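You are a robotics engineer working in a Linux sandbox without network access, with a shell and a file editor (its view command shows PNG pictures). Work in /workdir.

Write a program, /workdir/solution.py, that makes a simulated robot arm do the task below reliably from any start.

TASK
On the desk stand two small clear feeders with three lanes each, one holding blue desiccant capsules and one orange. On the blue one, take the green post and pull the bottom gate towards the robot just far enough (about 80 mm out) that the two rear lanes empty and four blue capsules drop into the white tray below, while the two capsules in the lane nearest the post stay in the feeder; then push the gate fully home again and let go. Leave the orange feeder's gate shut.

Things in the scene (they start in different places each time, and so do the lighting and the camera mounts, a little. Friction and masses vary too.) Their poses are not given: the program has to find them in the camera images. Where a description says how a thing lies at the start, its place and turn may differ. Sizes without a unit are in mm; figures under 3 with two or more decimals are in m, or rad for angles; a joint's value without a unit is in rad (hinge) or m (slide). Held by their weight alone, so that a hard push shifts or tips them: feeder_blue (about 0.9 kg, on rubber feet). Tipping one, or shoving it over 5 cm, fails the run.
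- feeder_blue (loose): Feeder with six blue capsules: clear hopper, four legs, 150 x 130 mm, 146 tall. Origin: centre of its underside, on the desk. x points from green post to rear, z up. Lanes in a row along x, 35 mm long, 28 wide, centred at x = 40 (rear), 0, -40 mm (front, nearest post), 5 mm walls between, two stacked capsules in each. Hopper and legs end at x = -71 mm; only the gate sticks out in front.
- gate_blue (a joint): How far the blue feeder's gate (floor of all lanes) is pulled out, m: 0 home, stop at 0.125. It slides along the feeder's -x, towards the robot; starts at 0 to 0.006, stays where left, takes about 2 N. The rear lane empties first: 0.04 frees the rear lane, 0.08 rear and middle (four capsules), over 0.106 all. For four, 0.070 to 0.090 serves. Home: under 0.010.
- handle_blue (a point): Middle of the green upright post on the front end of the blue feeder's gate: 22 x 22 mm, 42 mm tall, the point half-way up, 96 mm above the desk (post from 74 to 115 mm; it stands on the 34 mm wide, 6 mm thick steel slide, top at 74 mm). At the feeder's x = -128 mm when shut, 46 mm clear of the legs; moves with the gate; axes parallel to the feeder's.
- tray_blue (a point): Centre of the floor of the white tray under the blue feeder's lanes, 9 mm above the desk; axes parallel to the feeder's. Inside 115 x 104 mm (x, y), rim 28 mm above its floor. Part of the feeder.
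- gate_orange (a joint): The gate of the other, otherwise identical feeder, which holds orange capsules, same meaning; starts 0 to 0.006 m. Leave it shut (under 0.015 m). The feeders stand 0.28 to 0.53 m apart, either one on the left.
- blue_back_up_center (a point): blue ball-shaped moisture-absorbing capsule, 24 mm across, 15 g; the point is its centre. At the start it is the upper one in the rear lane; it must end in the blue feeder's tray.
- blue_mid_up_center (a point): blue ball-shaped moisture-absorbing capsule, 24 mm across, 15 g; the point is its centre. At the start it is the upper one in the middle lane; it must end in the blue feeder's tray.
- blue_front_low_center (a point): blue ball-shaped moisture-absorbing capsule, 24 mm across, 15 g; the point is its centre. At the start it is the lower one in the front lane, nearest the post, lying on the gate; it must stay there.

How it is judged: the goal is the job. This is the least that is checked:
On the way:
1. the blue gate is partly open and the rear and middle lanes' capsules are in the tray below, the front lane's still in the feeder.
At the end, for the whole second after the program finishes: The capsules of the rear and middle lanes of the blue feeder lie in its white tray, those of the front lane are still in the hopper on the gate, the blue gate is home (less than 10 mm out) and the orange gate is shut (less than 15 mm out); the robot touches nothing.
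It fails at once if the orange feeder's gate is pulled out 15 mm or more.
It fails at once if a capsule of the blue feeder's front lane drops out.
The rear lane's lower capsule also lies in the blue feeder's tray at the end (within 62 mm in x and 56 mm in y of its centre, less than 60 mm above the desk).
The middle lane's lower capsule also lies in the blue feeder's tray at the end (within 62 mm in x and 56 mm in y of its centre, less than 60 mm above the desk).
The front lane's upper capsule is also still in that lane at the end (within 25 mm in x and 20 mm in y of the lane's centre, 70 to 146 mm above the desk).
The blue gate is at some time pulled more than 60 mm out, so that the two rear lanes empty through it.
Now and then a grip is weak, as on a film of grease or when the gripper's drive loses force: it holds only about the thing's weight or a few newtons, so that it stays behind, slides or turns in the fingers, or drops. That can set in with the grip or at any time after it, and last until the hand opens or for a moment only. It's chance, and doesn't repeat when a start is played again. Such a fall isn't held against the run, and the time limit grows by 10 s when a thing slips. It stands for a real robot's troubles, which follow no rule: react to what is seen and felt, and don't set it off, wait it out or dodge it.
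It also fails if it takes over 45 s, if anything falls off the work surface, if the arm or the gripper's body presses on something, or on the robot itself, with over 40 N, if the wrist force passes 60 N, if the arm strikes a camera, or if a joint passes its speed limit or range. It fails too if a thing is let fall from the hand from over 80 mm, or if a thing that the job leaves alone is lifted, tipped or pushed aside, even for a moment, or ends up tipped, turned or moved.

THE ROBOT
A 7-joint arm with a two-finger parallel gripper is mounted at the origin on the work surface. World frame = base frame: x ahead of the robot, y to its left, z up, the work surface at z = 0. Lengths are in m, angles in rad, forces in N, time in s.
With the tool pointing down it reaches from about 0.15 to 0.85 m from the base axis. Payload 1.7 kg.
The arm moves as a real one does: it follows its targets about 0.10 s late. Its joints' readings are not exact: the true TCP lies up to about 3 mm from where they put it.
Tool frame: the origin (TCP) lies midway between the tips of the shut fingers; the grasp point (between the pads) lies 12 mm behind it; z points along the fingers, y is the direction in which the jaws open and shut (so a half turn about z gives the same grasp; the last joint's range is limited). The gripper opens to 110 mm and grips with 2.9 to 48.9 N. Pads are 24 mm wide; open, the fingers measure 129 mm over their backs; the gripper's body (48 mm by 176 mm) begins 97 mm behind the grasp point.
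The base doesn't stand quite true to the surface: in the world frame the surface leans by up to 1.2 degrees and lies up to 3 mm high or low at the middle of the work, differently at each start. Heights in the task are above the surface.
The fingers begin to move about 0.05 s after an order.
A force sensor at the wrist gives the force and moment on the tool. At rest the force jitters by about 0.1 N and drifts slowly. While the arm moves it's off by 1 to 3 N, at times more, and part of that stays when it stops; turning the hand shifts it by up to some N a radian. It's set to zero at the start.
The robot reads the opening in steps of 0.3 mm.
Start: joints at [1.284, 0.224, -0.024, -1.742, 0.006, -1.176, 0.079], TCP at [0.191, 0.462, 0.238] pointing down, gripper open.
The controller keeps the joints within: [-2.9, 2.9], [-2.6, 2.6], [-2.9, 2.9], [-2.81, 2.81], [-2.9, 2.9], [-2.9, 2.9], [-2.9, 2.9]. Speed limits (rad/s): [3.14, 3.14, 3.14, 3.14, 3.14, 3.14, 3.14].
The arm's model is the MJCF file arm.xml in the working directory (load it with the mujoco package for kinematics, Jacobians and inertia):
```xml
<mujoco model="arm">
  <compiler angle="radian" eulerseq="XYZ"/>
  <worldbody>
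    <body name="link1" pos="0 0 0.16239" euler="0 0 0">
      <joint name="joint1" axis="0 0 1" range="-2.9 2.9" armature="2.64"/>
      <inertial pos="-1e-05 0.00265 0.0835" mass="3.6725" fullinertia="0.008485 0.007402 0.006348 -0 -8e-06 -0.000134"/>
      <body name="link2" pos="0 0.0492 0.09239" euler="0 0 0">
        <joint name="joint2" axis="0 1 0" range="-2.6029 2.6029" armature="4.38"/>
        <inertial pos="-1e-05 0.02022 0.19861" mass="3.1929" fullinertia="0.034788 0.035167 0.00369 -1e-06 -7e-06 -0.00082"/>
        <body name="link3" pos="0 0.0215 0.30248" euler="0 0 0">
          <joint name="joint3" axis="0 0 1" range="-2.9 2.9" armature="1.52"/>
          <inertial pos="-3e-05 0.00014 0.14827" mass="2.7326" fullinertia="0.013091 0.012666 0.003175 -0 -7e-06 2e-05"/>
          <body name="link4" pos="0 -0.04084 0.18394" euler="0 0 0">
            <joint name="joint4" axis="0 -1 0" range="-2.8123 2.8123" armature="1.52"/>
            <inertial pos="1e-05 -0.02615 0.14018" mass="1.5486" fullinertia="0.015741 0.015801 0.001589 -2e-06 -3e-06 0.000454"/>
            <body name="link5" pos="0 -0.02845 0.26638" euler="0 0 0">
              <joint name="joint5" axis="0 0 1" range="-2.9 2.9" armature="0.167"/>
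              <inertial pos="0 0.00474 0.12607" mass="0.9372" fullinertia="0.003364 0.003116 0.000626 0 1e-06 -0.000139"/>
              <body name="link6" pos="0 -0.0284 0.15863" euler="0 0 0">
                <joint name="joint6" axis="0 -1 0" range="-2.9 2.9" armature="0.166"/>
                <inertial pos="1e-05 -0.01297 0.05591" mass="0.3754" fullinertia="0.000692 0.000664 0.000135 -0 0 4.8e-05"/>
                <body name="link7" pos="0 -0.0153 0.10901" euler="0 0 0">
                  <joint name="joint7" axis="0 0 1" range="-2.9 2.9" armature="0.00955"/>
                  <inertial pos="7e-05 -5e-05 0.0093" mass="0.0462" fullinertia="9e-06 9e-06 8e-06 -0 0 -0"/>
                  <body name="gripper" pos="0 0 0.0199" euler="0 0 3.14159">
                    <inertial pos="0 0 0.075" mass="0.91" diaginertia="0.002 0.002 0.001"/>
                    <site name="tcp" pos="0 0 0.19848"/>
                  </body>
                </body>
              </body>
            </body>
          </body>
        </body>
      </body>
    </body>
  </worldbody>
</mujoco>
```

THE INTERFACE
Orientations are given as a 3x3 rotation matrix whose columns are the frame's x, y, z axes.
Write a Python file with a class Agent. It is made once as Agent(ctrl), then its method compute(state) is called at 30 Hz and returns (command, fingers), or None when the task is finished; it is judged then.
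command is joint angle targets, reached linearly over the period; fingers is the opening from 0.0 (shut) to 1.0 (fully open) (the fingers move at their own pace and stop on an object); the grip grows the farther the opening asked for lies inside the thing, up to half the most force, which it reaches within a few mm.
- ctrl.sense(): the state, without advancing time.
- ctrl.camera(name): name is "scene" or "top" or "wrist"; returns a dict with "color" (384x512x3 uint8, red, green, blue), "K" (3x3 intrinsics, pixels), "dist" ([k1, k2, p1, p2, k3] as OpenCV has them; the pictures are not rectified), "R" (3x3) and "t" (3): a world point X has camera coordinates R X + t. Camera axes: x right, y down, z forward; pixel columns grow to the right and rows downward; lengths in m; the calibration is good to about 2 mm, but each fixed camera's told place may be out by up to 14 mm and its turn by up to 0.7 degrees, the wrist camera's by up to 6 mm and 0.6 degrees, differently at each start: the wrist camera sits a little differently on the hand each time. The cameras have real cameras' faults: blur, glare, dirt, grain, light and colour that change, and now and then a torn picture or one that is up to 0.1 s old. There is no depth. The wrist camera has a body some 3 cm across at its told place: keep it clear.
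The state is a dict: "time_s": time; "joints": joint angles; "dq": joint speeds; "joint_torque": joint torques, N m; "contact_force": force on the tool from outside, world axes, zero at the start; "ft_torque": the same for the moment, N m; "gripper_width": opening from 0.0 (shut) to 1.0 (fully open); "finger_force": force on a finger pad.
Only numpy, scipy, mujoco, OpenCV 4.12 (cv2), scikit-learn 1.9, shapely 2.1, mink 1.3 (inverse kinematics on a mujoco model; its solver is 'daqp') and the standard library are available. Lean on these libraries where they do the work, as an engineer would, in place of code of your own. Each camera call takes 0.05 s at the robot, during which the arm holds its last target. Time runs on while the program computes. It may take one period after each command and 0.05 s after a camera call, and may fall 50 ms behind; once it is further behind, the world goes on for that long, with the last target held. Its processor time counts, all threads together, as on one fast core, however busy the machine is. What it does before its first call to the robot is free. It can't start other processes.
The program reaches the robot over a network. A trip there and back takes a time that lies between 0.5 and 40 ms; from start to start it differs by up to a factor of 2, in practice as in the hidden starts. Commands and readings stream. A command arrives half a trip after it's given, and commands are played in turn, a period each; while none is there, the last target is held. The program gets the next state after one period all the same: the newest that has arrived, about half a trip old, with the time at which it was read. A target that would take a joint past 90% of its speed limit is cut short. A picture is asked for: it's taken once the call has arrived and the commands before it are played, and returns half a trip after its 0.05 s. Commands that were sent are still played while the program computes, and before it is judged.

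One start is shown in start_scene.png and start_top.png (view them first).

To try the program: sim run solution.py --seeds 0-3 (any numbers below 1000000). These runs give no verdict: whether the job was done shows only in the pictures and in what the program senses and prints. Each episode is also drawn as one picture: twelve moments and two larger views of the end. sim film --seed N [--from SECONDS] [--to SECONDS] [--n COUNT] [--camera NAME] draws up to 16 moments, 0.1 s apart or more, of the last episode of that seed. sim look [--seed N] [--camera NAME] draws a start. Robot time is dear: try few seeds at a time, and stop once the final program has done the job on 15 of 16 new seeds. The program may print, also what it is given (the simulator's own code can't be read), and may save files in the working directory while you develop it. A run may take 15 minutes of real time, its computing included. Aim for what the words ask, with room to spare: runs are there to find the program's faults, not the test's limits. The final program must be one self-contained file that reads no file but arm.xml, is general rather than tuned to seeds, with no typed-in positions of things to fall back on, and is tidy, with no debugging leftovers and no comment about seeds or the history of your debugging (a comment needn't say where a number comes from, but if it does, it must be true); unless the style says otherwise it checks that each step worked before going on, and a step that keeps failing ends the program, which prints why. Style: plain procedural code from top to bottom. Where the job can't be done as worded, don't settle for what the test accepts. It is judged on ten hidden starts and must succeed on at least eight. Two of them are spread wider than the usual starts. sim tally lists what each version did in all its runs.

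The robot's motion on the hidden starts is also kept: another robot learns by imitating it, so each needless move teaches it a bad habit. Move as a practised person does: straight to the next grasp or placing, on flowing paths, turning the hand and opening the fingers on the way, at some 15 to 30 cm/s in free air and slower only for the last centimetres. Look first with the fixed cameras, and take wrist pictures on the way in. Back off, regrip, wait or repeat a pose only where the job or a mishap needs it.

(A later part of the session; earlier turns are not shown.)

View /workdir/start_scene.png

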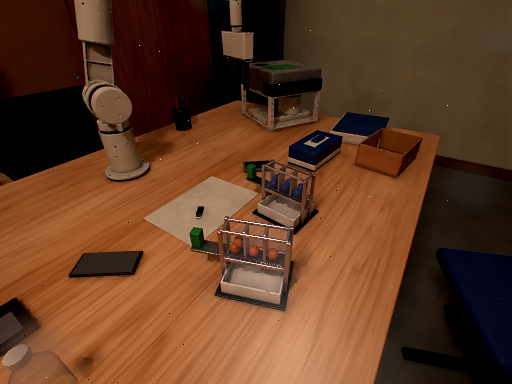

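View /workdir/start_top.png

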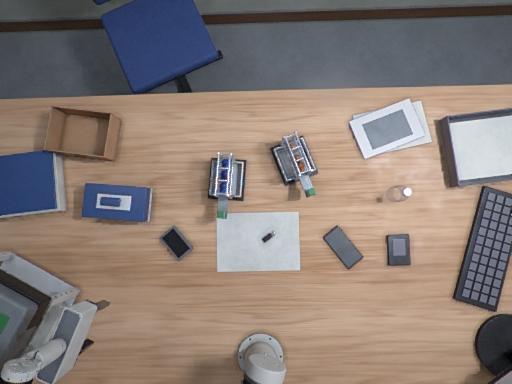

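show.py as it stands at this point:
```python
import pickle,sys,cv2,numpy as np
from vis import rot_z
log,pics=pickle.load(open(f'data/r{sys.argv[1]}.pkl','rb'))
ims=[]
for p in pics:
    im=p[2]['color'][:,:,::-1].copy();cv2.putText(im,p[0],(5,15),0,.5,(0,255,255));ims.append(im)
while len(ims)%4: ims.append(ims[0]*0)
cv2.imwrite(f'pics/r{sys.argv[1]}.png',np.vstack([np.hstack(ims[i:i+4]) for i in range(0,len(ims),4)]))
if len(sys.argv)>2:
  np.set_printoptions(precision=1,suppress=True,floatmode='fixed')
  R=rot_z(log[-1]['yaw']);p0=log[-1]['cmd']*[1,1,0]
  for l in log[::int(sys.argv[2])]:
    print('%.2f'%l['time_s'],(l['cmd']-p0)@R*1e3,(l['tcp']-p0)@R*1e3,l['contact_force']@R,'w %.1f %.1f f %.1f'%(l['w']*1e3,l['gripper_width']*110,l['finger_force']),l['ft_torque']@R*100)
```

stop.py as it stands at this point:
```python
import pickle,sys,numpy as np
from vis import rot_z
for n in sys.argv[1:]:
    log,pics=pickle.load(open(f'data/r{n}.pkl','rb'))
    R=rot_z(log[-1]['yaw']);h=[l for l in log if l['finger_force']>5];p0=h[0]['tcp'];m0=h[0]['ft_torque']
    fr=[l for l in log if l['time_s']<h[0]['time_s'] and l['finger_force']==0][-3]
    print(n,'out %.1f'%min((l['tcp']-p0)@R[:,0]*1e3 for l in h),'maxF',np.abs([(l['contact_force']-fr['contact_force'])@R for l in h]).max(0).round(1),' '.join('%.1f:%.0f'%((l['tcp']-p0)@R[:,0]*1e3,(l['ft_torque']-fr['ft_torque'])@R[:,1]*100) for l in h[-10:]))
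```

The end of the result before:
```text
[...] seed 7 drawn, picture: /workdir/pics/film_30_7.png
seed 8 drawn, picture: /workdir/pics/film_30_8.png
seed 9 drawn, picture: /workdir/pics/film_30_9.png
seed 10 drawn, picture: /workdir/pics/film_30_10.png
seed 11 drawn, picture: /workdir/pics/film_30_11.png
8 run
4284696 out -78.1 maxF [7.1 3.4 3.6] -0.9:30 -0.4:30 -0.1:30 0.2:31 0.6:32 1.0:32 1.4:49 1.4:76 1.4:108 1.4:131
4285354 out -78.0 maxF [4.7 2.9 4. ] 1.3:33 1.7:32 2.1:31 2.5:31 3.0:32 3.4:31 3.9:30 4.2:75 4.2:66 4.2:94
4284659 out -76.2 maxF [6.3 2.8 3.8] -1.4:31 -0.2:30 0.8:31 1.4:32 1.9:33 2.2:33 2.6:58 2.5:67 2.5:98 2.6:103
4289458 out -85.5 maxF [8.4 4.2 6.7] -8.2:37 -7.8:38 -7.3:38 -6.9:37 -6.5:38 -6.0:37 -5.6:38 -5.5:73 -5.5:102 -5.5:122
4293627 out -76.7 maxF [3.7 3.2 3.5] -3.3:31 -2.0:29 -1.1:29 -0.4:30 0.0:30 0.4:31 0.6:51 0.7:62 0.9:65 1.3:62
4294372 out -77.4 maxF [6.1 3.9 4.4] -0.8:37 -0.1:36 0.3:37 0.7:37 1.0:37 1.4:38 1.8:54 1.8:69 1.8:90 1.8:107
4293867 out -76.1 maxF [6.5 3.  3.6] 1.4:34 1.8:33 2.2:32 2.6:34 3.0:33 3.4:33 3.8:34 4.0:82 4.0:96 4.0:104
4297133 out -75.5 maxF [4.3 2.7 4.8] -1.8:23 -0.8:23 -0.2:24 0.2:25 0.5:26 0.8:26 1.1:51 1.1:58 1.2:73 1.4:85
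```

```bash
cd /workdir; python3 show.py 4289458 2 | sed -n '52,115p'
```

View /workdir/pics/r4289458.png

```text
3.64 [  6.4  -1.1 117.5] [  6.8  -1.3 138.4] [-0.0 -2.2 -1.2] w 58.4 65.2 f 0.0 [-6.5  1.2 -3.2]
3.71 [  6.1  -0.9 110.0] [  6.5  -1.1 129.2] [ 1.1 -3.4  0.2] w 55.5 62.1 f 0.0 [-7.0  1.6 -3.5]
3.77 [  5.8  -0.7 103.6] [  6.2  -0.9 120.6] [-0.3 -3.0 -0.3] w 52.8 59.0 f 0.0 [-7.0  0.1 -4.4]
3.84 [ 5.6 -0.5 98.4] [  5.9  -0.7 112.8] [-0.7 -4.0  0.6] w 50.6 56.2 f 0.0 [-6.9  0.7 -3.0]
3.91 [ 5.4 -0.3 94.8] [  5.6  -0.6 106.0] [-0.7 -4.6  0.3] w 49.0 53.5 f 0.0 [-7.8  0.8 -3.3]
3.98 [ 5.3 -0.3 92.9] [  5.4  -0.5 100.4] [ 0.5 -3.8 -0.4] w 48.1 51.0 f 0.0 [-7.0  0.5 -3.7]
4.04 [ 5.3 -0.3 92.6] [ 5.2 -0.4 96.2] [ 0.5 -2.3 -1.1] w 48.0 49.4 f 0.0 [-7.8  2.0 -3.1]
4.11 [ 5.3 -0.3 92.6] [ 5.1 -0.3 93.6] [-0.4 -3.8 -0.7] w 18.0 48.5 f 0.0 [-6.3  0.2 -3.6]
4.27 [ 5.3 -0.3 92.6] [ 5.4 -0.3 92.7] [-0.2 -3.3  0.1] w 18.0 47.9 f 0.0 [-6.9 -0.2 -2.6]
4.33 [ 5.3 -0.3 92.6] [ 5.4 -0.3 92.7] [-0.1 -3.4  0.1] w 18.0 44.5 f 0.0 [-7.6  0.9 -3.4]
4.40 [ 5.3 -0.3 92.6] [ 5.4 -0.3 92.7] [-0.1 -3.5 -0.0] w 18.0 35.5 f 0.0 [-7.3  0.4 -2.5]
4.47 [ 5.3 -0.3 92.6] [ 5.4 -0.3 92.7] [-0.1 -3.4  0.0] w 18.0 25.3 f 0.0 [-7.8  1.9 -3.1]
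4.53 [ 4.4 -0.3 92.7] [ 5.4  0.1 92.6] [-1.2 -3.8  1.8] w 18.0 21.9 f 24.4 [  8.1  18.6 -14.1]
4.60 [ 1.9 -0.3 92.8] [ 5.4  0.0 92.6] [-0.7 -3.6  1.9] w 18.0 21.9 f 24.4 [ 18.3  12.7 -14.2]
4.67 [-2.0 -0.3 93.0] [ 5.4  0.0 92.6] [ 1.3 -3.1  2.7] w 18.0 21.9 f 24.4 [ 30.8 -28.1 -13.0]
4.73 [-7.0 -0.3 93.2] [ 4.3  0.1 92.6] [ 2.6 -3.9  2.3] w 18.0 21.9 f 24.4 [  2.8 -41.6 -13.8]
4.80 [-13.0  -0.2  93.3] [ 0.6  0.1 92.6] [ 1.7 -2.6  1.6] w 18.0 21.9 f 24.4 [ 29.6 -42.9 -14.4]
4.87 [-19.7  -0.2  93.3] [-4.6  0.2 92.6] [ 1.8 -2.3 -1.4] w 18.0 21.9 f 24.4 [ 42.2 -45.9 -16.3]
4.93 [-26.9  -0.2  93.3] [-10.7   0.3  92.6] [ 1.2 -2.8 -2.3] w 18.0 21.9 f 24.4 [ 46.3 -48.0 -19.0]
5.00 [-34.2  -0.2  93.2] [-17.5   0.2  92.6] [ 2.6 -2.1 -2.8] w 18.0 21.9 f 24.4 [ 38.9 -48.5 -14.2]
5.07 [-41.6  -0.1  93.0] [-24.8   0.2  92.6] [ 1.4 -2.0 -5.0] w 18.0 21.9 f 24.4 [ 38.0 -42.9  -8.7]
5.13 [-48.8  -0.1  92.8] [-32.2   0.2  92.6] [ 1.9 -3.5 -5.6] w 18.0 21.9 f 24.4 [ 31.7 -41.5  -4.1]
5.20 [-55.5  -0.1  92.5] [-39.6   0.2  92.6] [ 1.9 -3.6 -4.9] w 18.0 21.9 f 24.4 [ 24.0 -33.2  -2.9]
5.27 [-61.4  -0.1  92.3] [-46.8   0.2  92.5] [ 2.3 -3.1 -4.0] w 18.0 21.9 f 24.4 [ 20.7 -24.3  -5.0]
5.33 [-66.5  -0.1  92.1] [-53.5   0.1  92.4] [ 0.9 -3.6 -4.8] w 18.0 21.9 f 24.4 [ 24.1 -31.8  -5.7]
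5.40 [-70.4  -0.1  91.8] [-59.4   0.1  92.4] [ 2.2 -3.4 -5.1] w 18.0 21.9 f 24.4 [ 25.1 -33.4  -5.1]
5.47 [-72.9  -0.0  91.7] [-64.6   0.1  92.3] [ 2.3 -2.4 -3.6] w 18.0 21.9 f 24.4 [ 30.5 -31.9  -4.5]
5.53 [-73.8  -0.0  91.6] [-68.7   0.2  92.2] [ 1.2 -2.5 -1.4] w 18.0 21.9 f 24.4 [ 33.1 -30.8  -5.7]
5.60 [-73.8  -0.0  91.6] [-71.6   0.2  92.1] [ 1.6 -2.4 -2.1] w 18.0 21.9 f 24.4 [ 35.4 -27.6  -6.1]
5.75 [-73.0   0.0  91.6] [-73.3   0.2  92.1] [ 1.4 -2.5  0.3] w 18.0 21.9 f 24.4 [ 38.9 -20.3  -5.6]
5.82 [-70.8   0.1  91.7] [-73.3   0.2  92.1] [ 1.3 -2.6  0.3] w 18.0 21.9 f 24.4 [ 39.9 -20.3  -5.5]
5.88 [-67.2   0.1  91.7] [-73.3   0.2  92.1] [ 0.3 -1.6  1.7] w 18.0 21.9 f 24.4 [55.7  0.6 -4.0]
5.95 [-62.7   0.3  91.9] [-73.0  -0.1  92.0] [-3.1 -0.6  3.2] w 18.0 21.9 f 24.4 [82.8 44.8  1.5]
6.02 [-57.2   0.4  92.2] [-70.0  -0.2  92.1] [-2.3 -1.6  2.9] w 18.0 21.9 f 24.4 [64.5 43.5  0.1]
6.08 [-51.1   0.5  92.2] [-65.5  -0.2  92.1] [-2.1 -3.1  1.3] w 18.0 21.9 f 24.5 [47.6 44.8 -0.1]
6.15 [-44.6   0.5  92.3] [-60.2  -0.3  92.2] [-2.2 -2.6  1.2] w 18.0 21.9 f 24.5 [35.0 45.8  0.5]
6.22 [-37.7   0.5  92.4] [-54.1  -0.3  92.2] [-2.8 -3.1  1.5] w 18.0 21.9 f 24.5 [26.1 47.0  0.2]
6.28 [-30.9   0.5  92.6] [-47.5  -0.4  92.3] [-3.0 -4.4  2.4] w 18.0 21.9 f 24.5 [16.6 47.7  2.3]
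6.35 [-24.1   0.5  92.7] [-40.6  -0.5  92.3] [-2.1 -4.8  2.0] w 18.0 21.9 f 24.5 [ 4.5 47.6  3.5]
6.42 [-17.8   0.5  92.8] [-33.7  -0.6  92.4] [-2.1 -5.4  1.1] w 18.0 21.9 f 24.5 [-6.6 47.7  3.6]
6.48 [-12.0   0.5  92.8] [-27.0  -0.6  92.4] [-2.7 -5.1  1.4] w 18.0 21.9 f 24.5 [-15.8  47.0   3.7]
6.55 [-6.9  0.4 92.9] [-20.4  -0.6  92.5] [-2.4 -5.4 -0.0] w 18.0 21.9 f 24.4 [-17.5  45.7   2.6]
6.62 [-2.8  0.3 92.9] [-14.4  -0.5  92.6] [-0.9 -6.3  1.5] w 18.0 21.9 f 24.4 [-29.9  42.0  -3.6]
6.68 [ 0.1  0.3 93.3] [-10.7   0.1  92.5] [-8.1 -4.1  6.7] w 18.0 21.9 f 24.4 [  2.0 154.4 -17.1]
6.75 [ 1.7  0.3 93.6] [-6.4  0.3 92.6] [-7.1 -4.8  3.4] w 18.0 21.9 f 24.4 [  9.3 119.9 -10.7]
6.82 [-2.2  0.3 93.6] [-2.2  0.6 92.7] [-3.6 -4.4 -0.3] w 48.0 21.9 f 24.4 [ 4.5 77.7 -8.5]
6.88 [-2.2  0.3 93.6] [ 0.4  0.9 92.7] [-2.7 -4.1 -2.5] w 48.0 21.9 f 24.4 [10.0 60.5 -4.5]
6.95 [-2.2  0.3 93.6] [ 1.0  1.2 93.0] [-0.4 -3.2 -0.2] w 48.0 25.3 f 0.0 [-7.3 -0.4 -2.7]
7.02 [-2.2  0.3 93.6] [ 0.0  1.6 93.3] [-0.5 -2.9  0.4] w 48.0 34.3 f 0.0 [-6.1  1.8 -3.0]
7.17 [-2.2  0.3 96.1] [-1.4  0.9 93.6] [-0.1 -3.1  0.2] w 48.0 47.3 f 0.0 [-6.7  0.3 -3.8]
7.24 [ -2.2   0.3 102.9] [-1.5  0.7 93.7] [-0.1 -3.2  0.0] w 48.0 47.9 f 0.0 [-7.5  1.8 -2.1]
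7.31 [ -2.2   0.3 112.9] [-2.2  0.5 94.8] [ 0.3 -3.1 -0.4] w 48.0 47.9 f 0.0 [-6.8 -0.3 -3.2]
7.38 [ -2.2   0.3 125.1] [-3.7  0.2 99.2] [-0.7 -2.9 -0.9] w 48.0 47.9 f 0.0 [-7.0  3.0 -2.9]
7.44 [ -2.2   0.3 138.7] [ -3.6   0.1 107.9] [-0.7 -3.8 -1.6] w 48.0 47.9 f 0.0 [-7.5  1.7 -2.8]
7.51 [ -2.2   0.3 152.5] [ -3.0   0.1 119.7] [-0.7 -4.2 -0.7] w 48.0 47.9 f 0.0 [-7.2  0.5 -2.8]
7.58 [ -2.2   0.3 165.5] [ -2.6   0.2 133.0] [ 0.1 -2.9 -0.3] w 48.0 47.9 f 0.0 [-6.2  1.1 -3.0]
7.64 [ -2.2   0.3 176.8] [ -2.4   0.3 146.8] [ 1.0 -2.7 -1.2] w 48.0 47.9 f 0.0 [-6.8  0.0 -3.4]
7.71 [ -2.2   0.3 185.3] [ -2.1   0.3 160.3] [ 0.8 -3.1 -0.2] w 48.0 47.9 f 0.0 [-7.0  0.6 -2.9]
7.78 [ -2.2   0.3 190.0] [ -1.9   0.4 172.5] [ 0.9 -2.7 -0.1] w 48.0 47.9 f 0.0 [-6.4  1.0 -2.7]
7.84 [ -2.2   0.3 190.6] [ -1.7   0.4 182.3] [ 0.8 -3.6 -0.4] w 48.0 47.9 f 0.0 [-7.9  0.8 -3.6]
7.91 [ -2.2   0.3 190.6] [ -1.5   0.4 188.7] [-0.0 -2.9  0.8] w 48.0 47.9 f 0.0 [-6.7  0.1 -3.2]
8.06 [ -2.2   0.3 189.2] [ -2.1   0.5 191.0] [-0.4 -3.1 -0.0] w 48.0 47.9 f 0.0 [-7.8  1.2 -2.8]
8.12 [ -2.1   0.3 185.2] [ -2.2   0.4 191.0] [-0.1 -3.0  0.1] w 48.0 47.9 f 0.0 [-7.2  0.5 -3.8]
8.19 [ -2.0   0.3 179.0] [ -2.1   0.4 190.5] [-0.5 -3.0  0.2] w 48.0 47.9 f 0.0 [-6.2  2.1 -2.5]
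```

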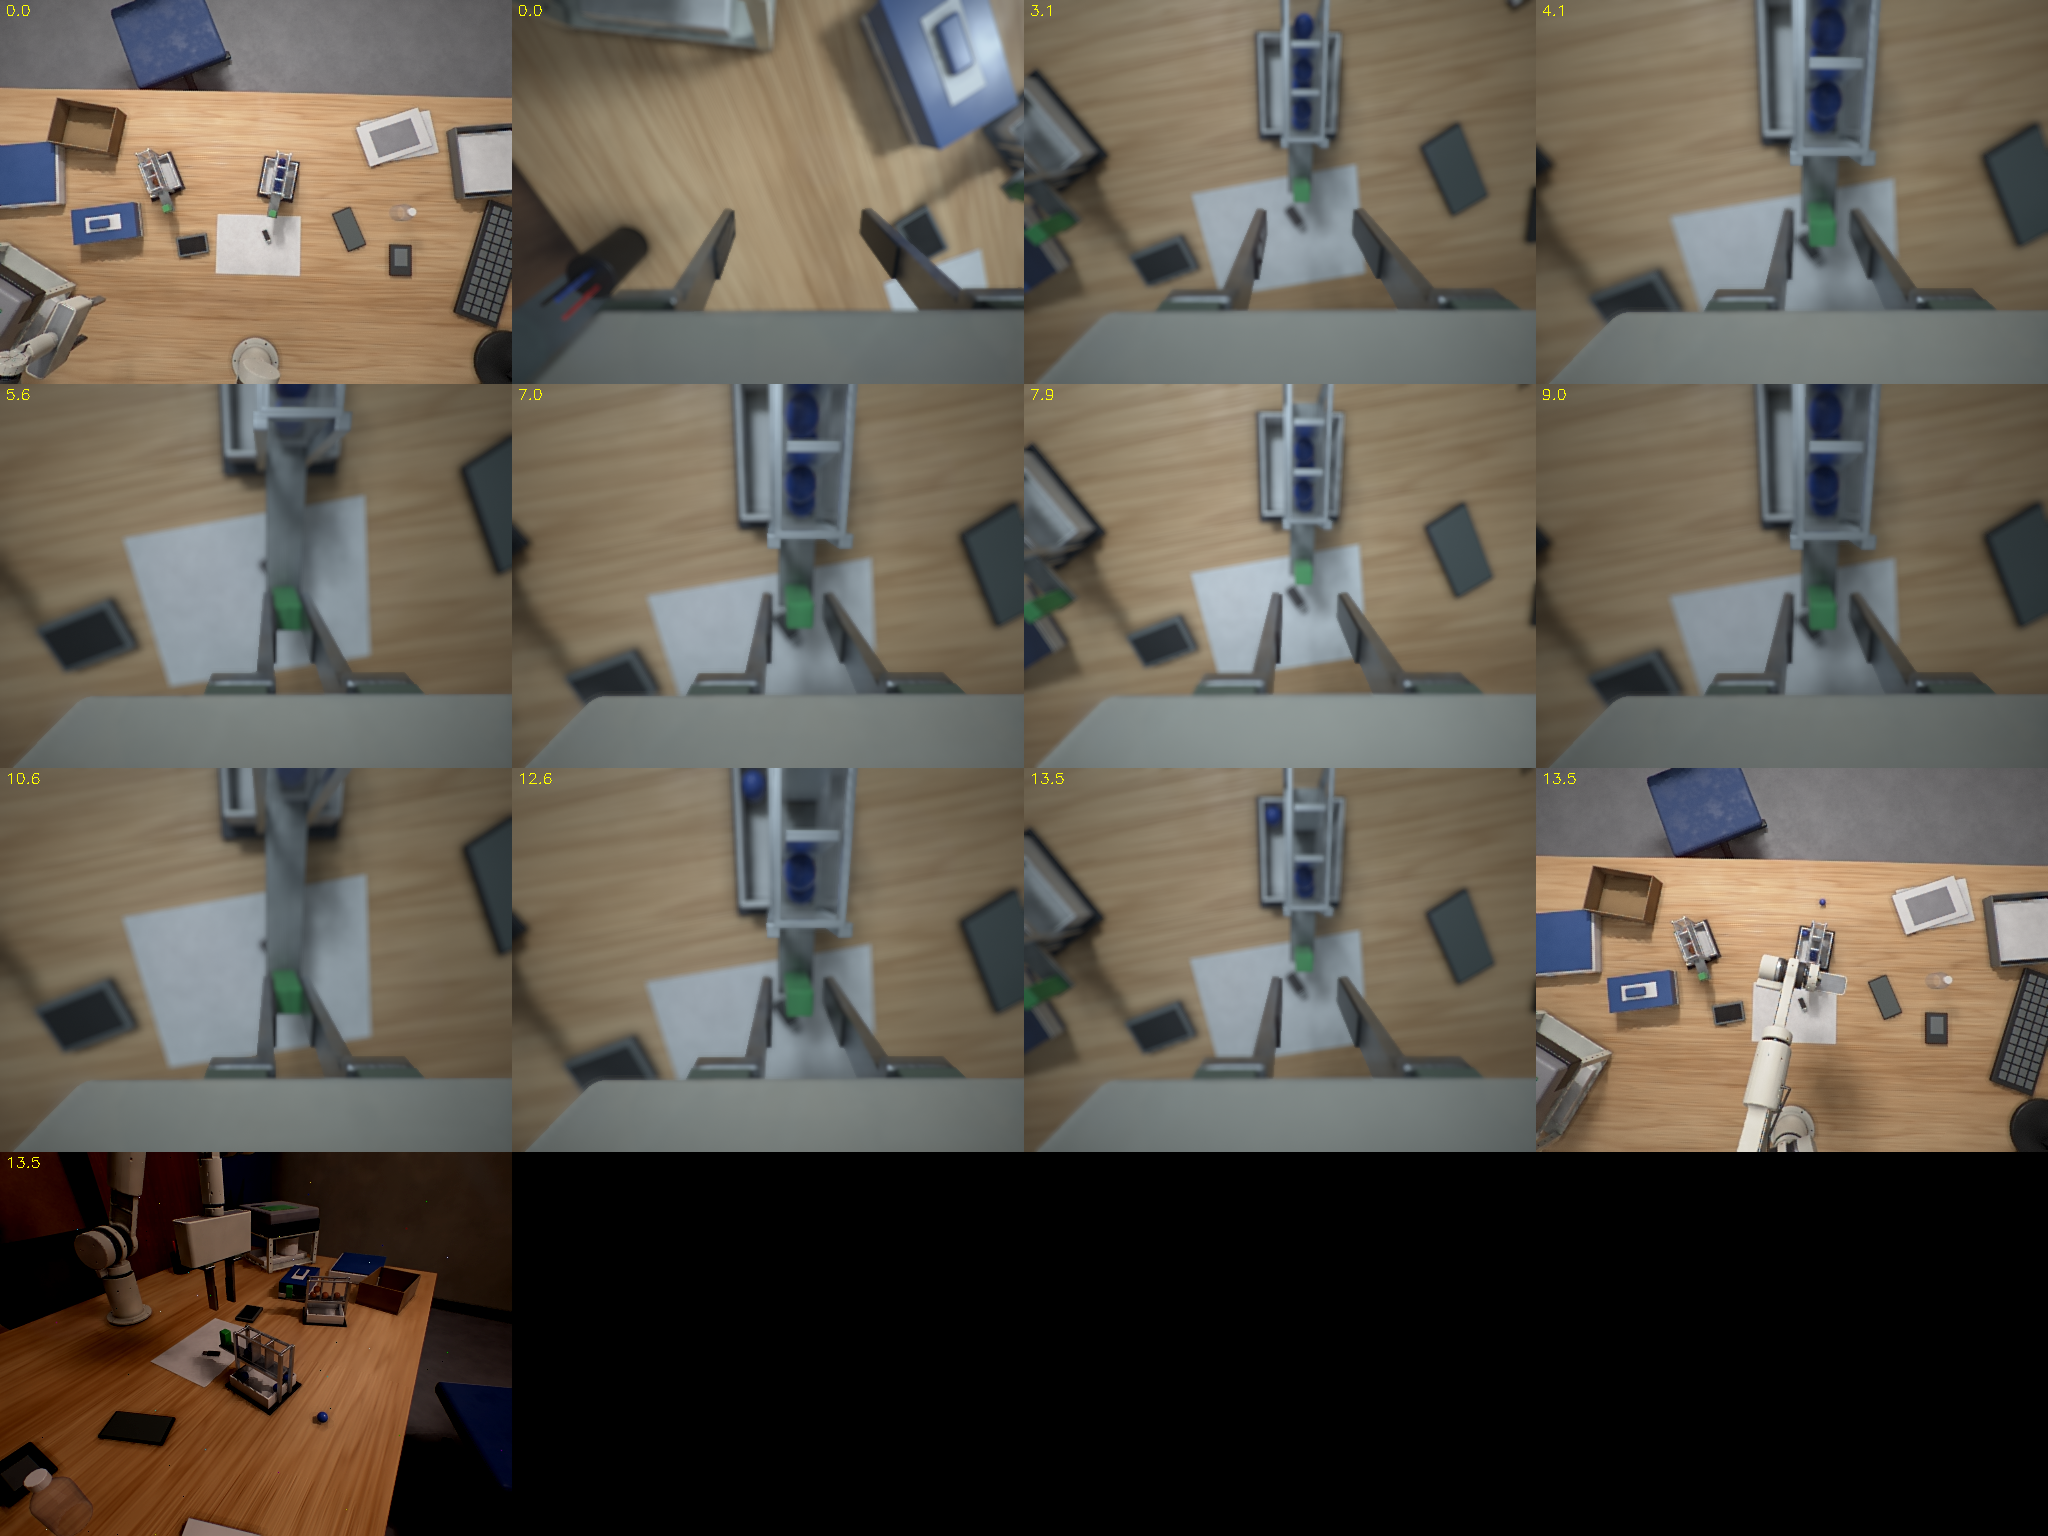

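```bash
cd /workdir; sim film --seed 7 --from 4.6 --to 7.0 --n 16 --camera scene; sim film --seed 7 --from 4.6 --to 7.6 --n 16 --camera wrist
cat > ends.py <<'E'
import pickle,sys,cv2,numpy as np,solution as S
rows=[]
for n in sys.argv[1:]:
    log,pics=pickle.load(open(f'data/r{n}.pkl','rb'));f=pickle.load(open(f'data/g{n}.pkl','rb'))[-1][1]
    r=[]
    for p,h in((pics[-2],50),(pics[-1],60)):
        u=S.to_pixels(p[2],(f['origin']+[0,0,.03])[None])[0]
        im=cv2.getRectSubPix(p[2]['color'][:,:,::-1].copy(),(2*h,2*h),tuple(u)).astype(float);im=(np.clip(im/np.percentile(im,98),0,1)**.7*255).astype(np.uint8)
        r.append(cv2.resize(im,(400,400),interpolation=cv2.INTER_CUBIC))
    r=np.hstack(r);cv2.putText(r,n,(5,15),0,.5,(0,0,255));rows.append(r)
if len(rows)%2:rows.append(rows[0]*0)
cv2.imwrite('pics/ends.png',np.vstack([np.hstack(rows[i:i+2]) for i in range(0,len(rows),2)]))
E
python3 ends.py $(grep -oP 'log \K\d+' out.txt) 2 4
```

```text
picture: /workdir/pics/part_0_7.png
picture: /workdir/pics/part_1_7.png
```

View /workdir/pics/part_0_7.png

View /workdir/pics/part_1_7.png

View /workdir/pics/ends.png

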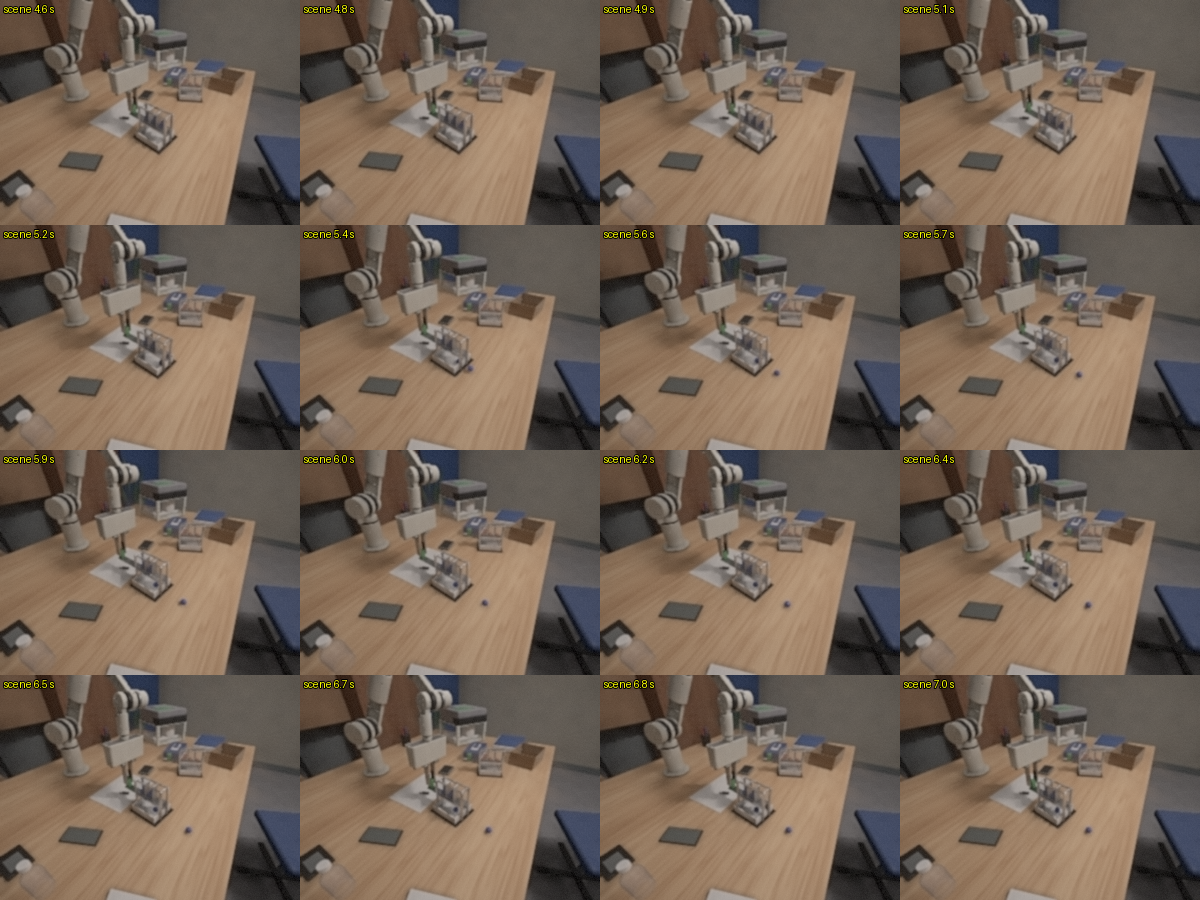

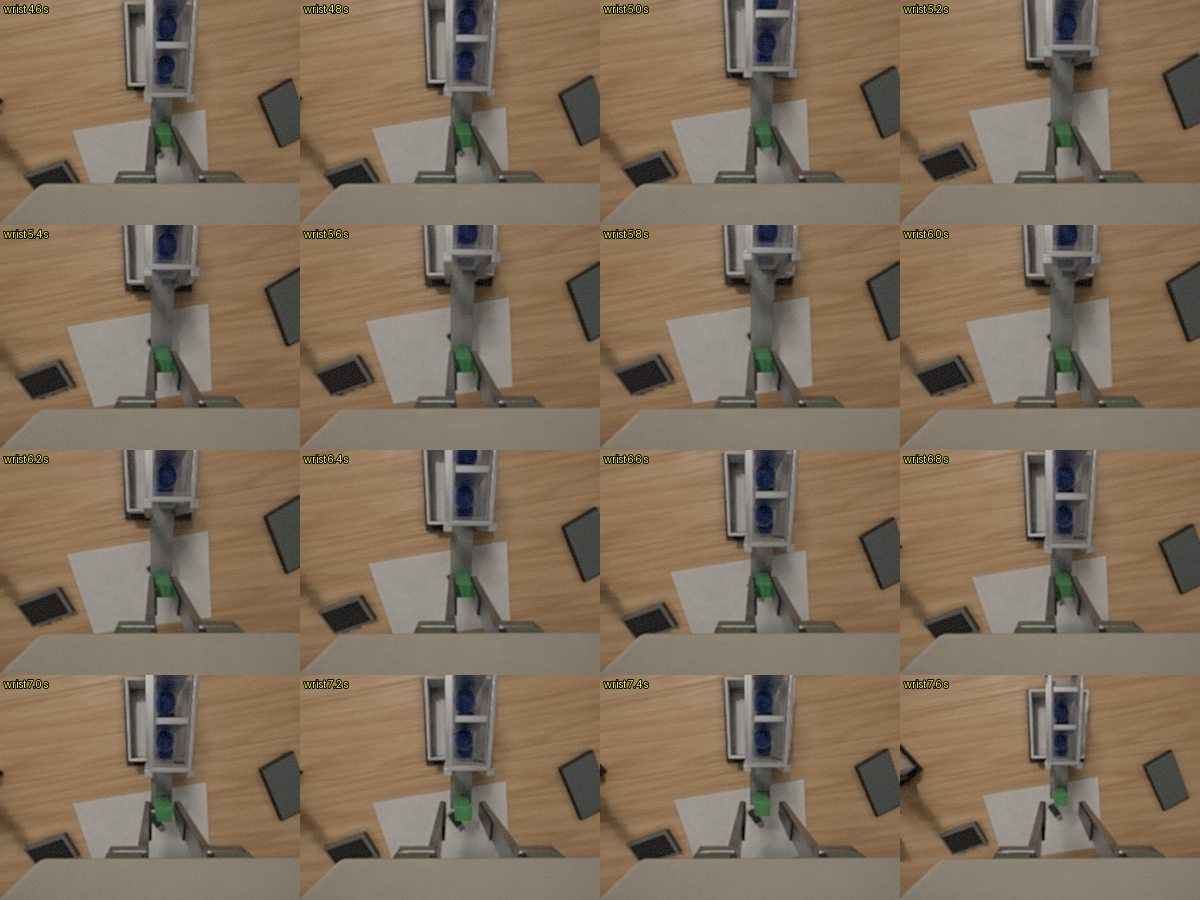

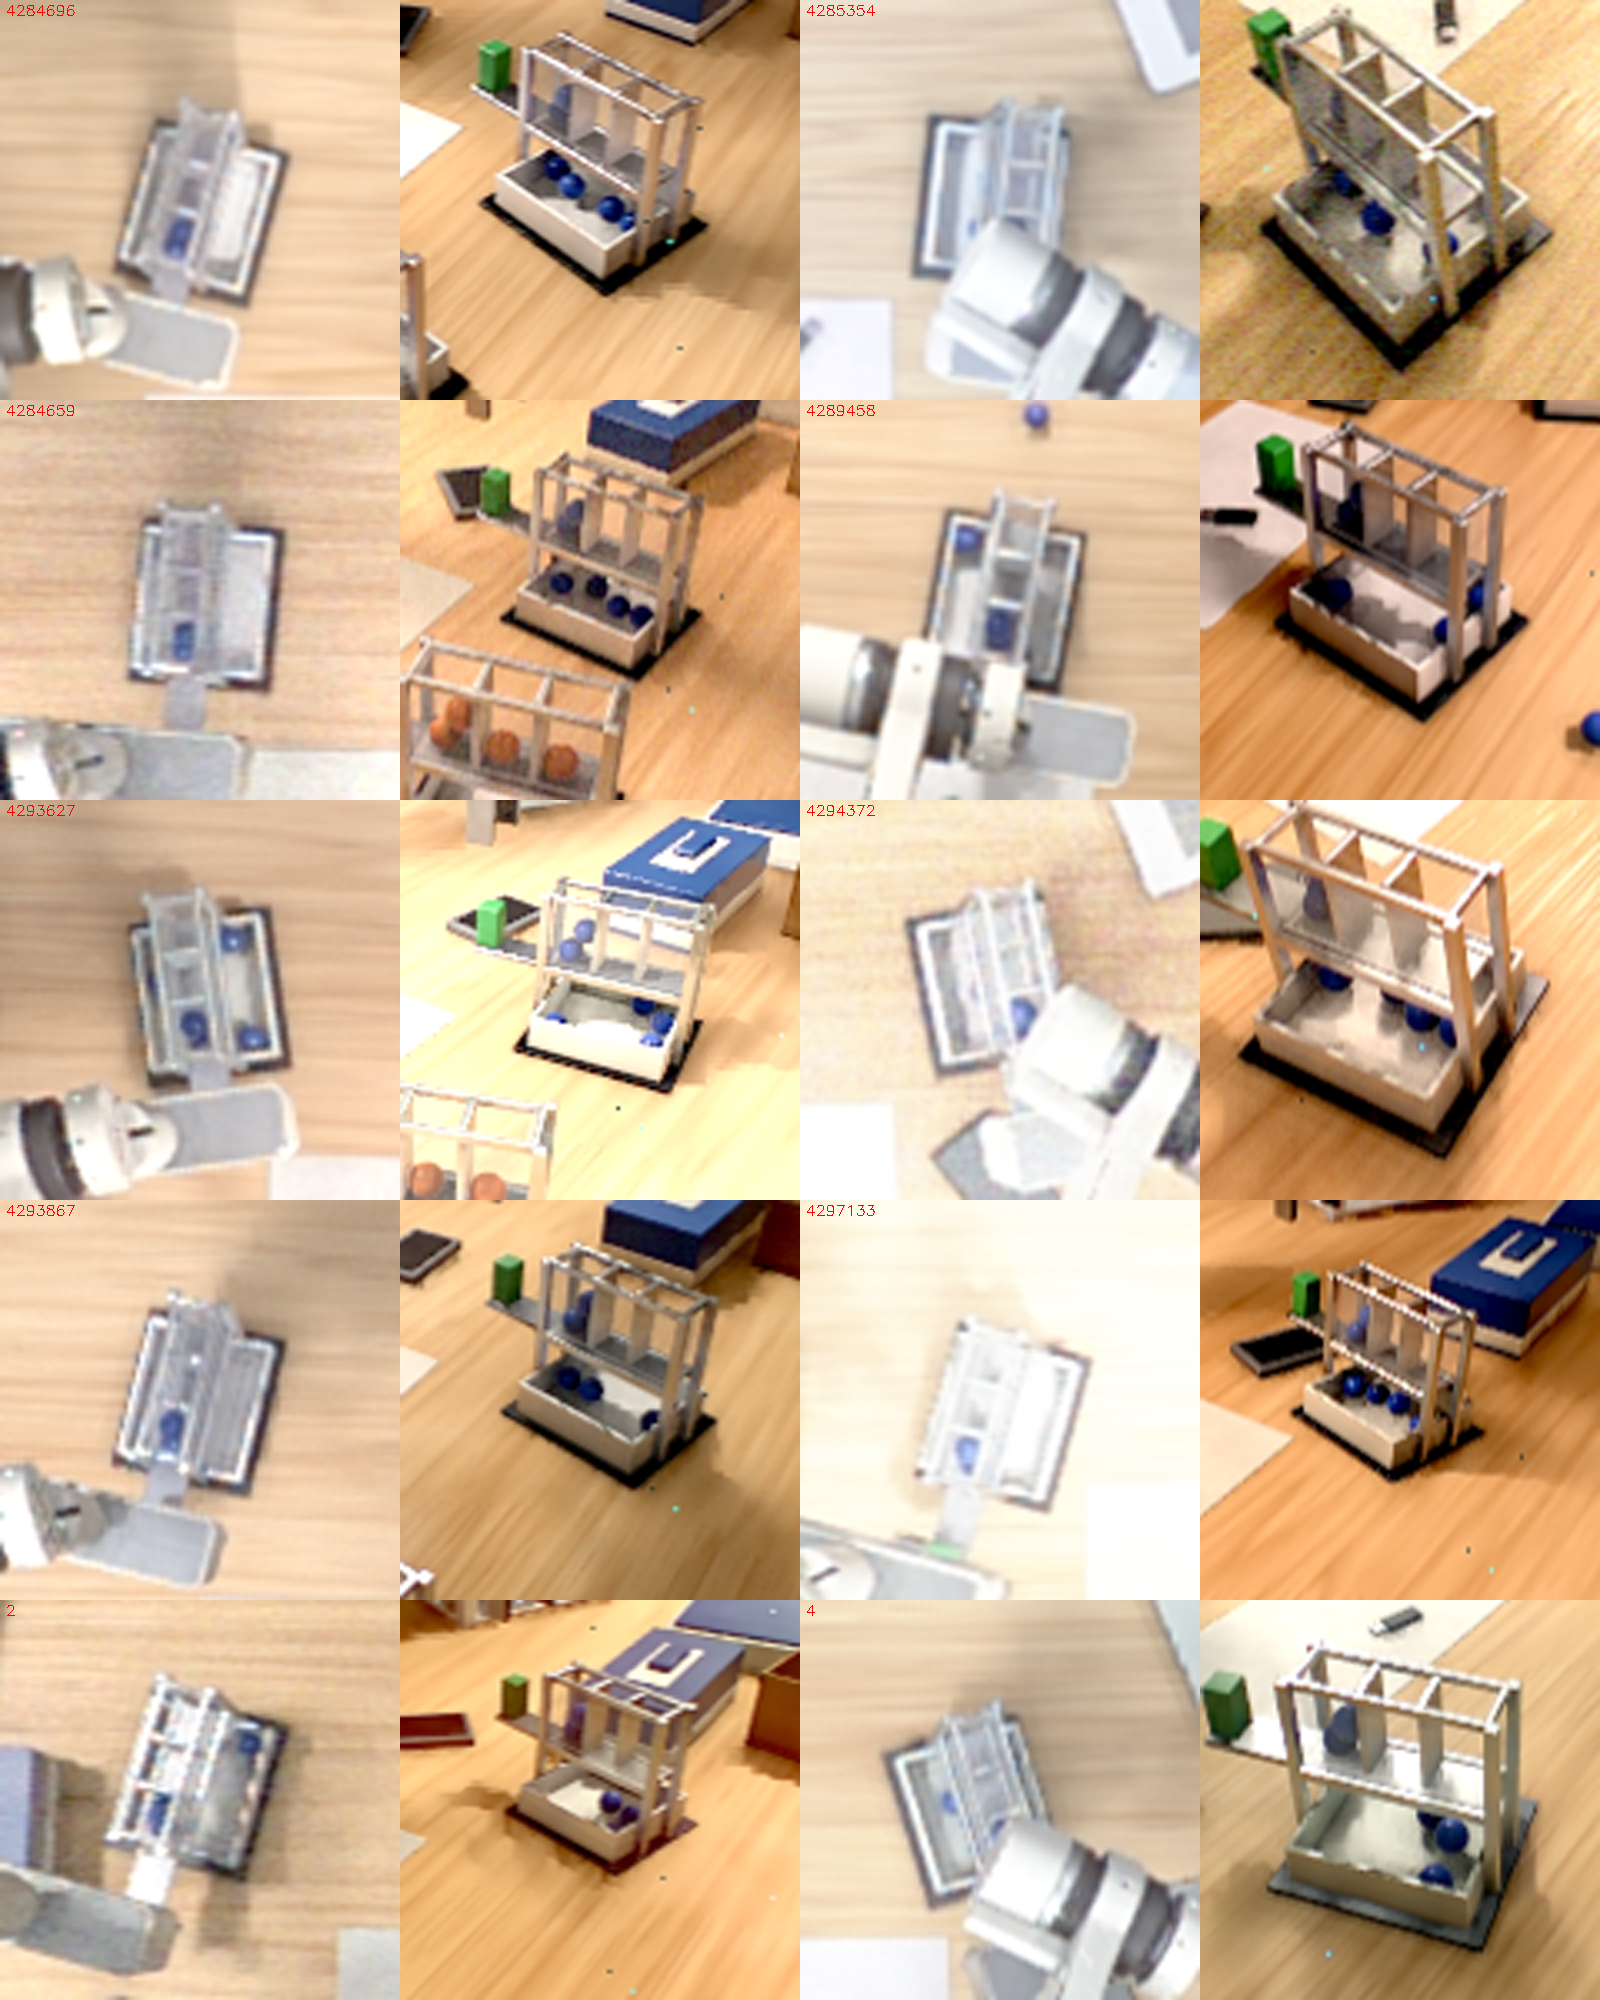

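```bash
cd /workdir; (cat solution.py wrap.txt; cat <<'E'
def pull_gate_out(bot,feeder):
    for w in [.0235]*14+list(np.repeat(np.arange(.0225,.0184,-.0005),5)):
        bot.opening=w;yield command(bot)
        s=bot.state;print('%.1f %.1f %.1f'%(w*1e3,finger_gap(bot)*1e3,s['finger_force']),(s['contact_force']).round(1),(s['ft_torque']*100).round(0))
    raise JobFailed('x')
E
) > cal.py; sim run cal.py --seeds 7-7 | awk 'NR<8||NR%5==0'
cat > ballsim.py <<'E'
import mujoco,numpy as np
from multiprocessing import Pool
def box(p,s,e=''):return '<geom type="box" pos="%g %g %g" size="%g %g %g" %s/>'%(*np.array(p)/1e3,*np.array(s)/1e3,e)
def run(a):
    v,drag,seed=a;r=np.random.default_rng(seed);mu=r.uniform(.2,.8);dr=r.uniform(.35,1)
    g=box((0,0,4.5),(75,65,4.5))+''.join(box((s*59.5,0,23),(2,56,14))+box((0,s*54,23),(61,2,14))+box((0,s*16.5,110.5),(62,2.5,35.5)) for s in(-1,1))+''.join(box((x,0,110.5),(2.5,14,35.5)) for x in(-60,-20,20,60))
    b=''.join('<body pos="%g %g %g"><freejoint/><geom size=".012" mass=".015" condim="6"/></body>'%(x+r.uniform(-.004,.004),r.uniform(-.0015,.0015),z) for x in(0,.04) for z in(.0865,.111))
    m=mujoco.MjModel.from_xml_string(f'<mujoco><option timestep=".001" cone="elliptic" integrator="implicitfast"/><default><geom friction="{mu} .002 .0002" solref=".006 {dr}"/></default><worldbody><geom type="plane" size="1 1 1" pos="0 0 -.001"/><body><joint type="slide" axis="-1 0 0" armature="100"/>{g}<body><joint type="slide" axis="-1 0 0" armature="100"/>{box((-40,0,71),(100,17,3))}</body></body>{b}</worldbody></mujoco>')
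    d=mujoco.MjData(m);mujoco.mj_step(m,d,500);T=1.5*.08/v;x0=r.uniform(.022,.04)
    for i in range(int((T+.8)*1000)):
        u=min(i/1000/T,1);s=.08*6*u*(1-u)/T
        on=drag and d.qpos[1]>x0 and d.qpos[0]<.016
        d.qvel[0]=.6*s*on;d.qvel[1]=s-d.qvel[0];mujoco.mj_step(m,d)
    p=d.qpos[2:].reshape(4,7);return bool((np.abs(p[:,0]+d.qpos[0])>.06).any() or (np.abs(p[:,1])>.055).any())
with Pool(4) as P:
  for drag in(0,1):
    print(drag,{v:sum(P.map(run,[(v,drag,s) for s in range(150)])) for v in(.03,.05,.08,.11,.15)})
E
OMP_NUM_THREADS=1 python3 ballsim.py
```

```text
seed 7: ran (8.06 s)
  peaks (forces smoothed over 0.04 s; joint_speed as a share of its limit): {'wrist_N': 3.88, 'joint_speed': 0.19}
  printed:
      fit [-1.6 -0.2  0.1] d [-1.6 -0.2  0.1] q 0.85 8ms
      fit [506.1 -47.6   4.6  -8.4  -0.9] d [ 1.   0.3  4.6  0.6 -0.9] q 0.67 28ms
      fit [505.9 -47.1   2.4  -8.3   0.9] d [-0.3  0.  -2.2  0.2  1.8] q 0.69 24ms
    23.5 47.9 0.0 [-0.6 -3.2  0.1] [-7.  1. -4.]
    23.5 44.5 0.0 [-0.6 -3.3  0.1] [-7.  2. -3.]
    23.5 25.3 0.0 [-0.8 -3.3  0. ] [-7.  3. -4.]
    23.5 23.5 0.3 [-0.7 -2.7  0.6] [ 8.  1. -4.]
    22.5 22.6 0.9 [-0.9 -1.4  2. ] [34.  4. -4.]
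    22.0 22.3 5.1 [-1.1 -1.1  3.3] [49.  9. -9.]
    21.5 21.9 19.9 [-1.3 -1.6  3.5] [ 56.  12. -19.]
    21.0 21.9 24.5 [-1.5 -1.7  3.7] [ 60.  12. -21.]
    20.5 21.9 24.5 [-1.4 -1.7  3.6] [ 60.  12. -21.]
    20.0 21.9 24.5 [-0.8 -1.6  3.7] [ 61.   1. -20.]
    19.5 21.9 24.5 [-0.9 -1.6  3.6] [ 61.   2. -20.]
    19.0 21.9 24.5 [-0.7 -1.6  3.6] [ 61.   1. -21.]
    18.5 21.9 24.5 [-0.8 -1.6  3.7] [ 60.   2. -21.]
0 {0.03: 13, 0.05: 13, 0.08: 14, 0.11: 11, 0.15: 16}
1 {0.03: 9, 0.05: 11, 0.08: 15, 0.11: 15, 0.15: 16}
```

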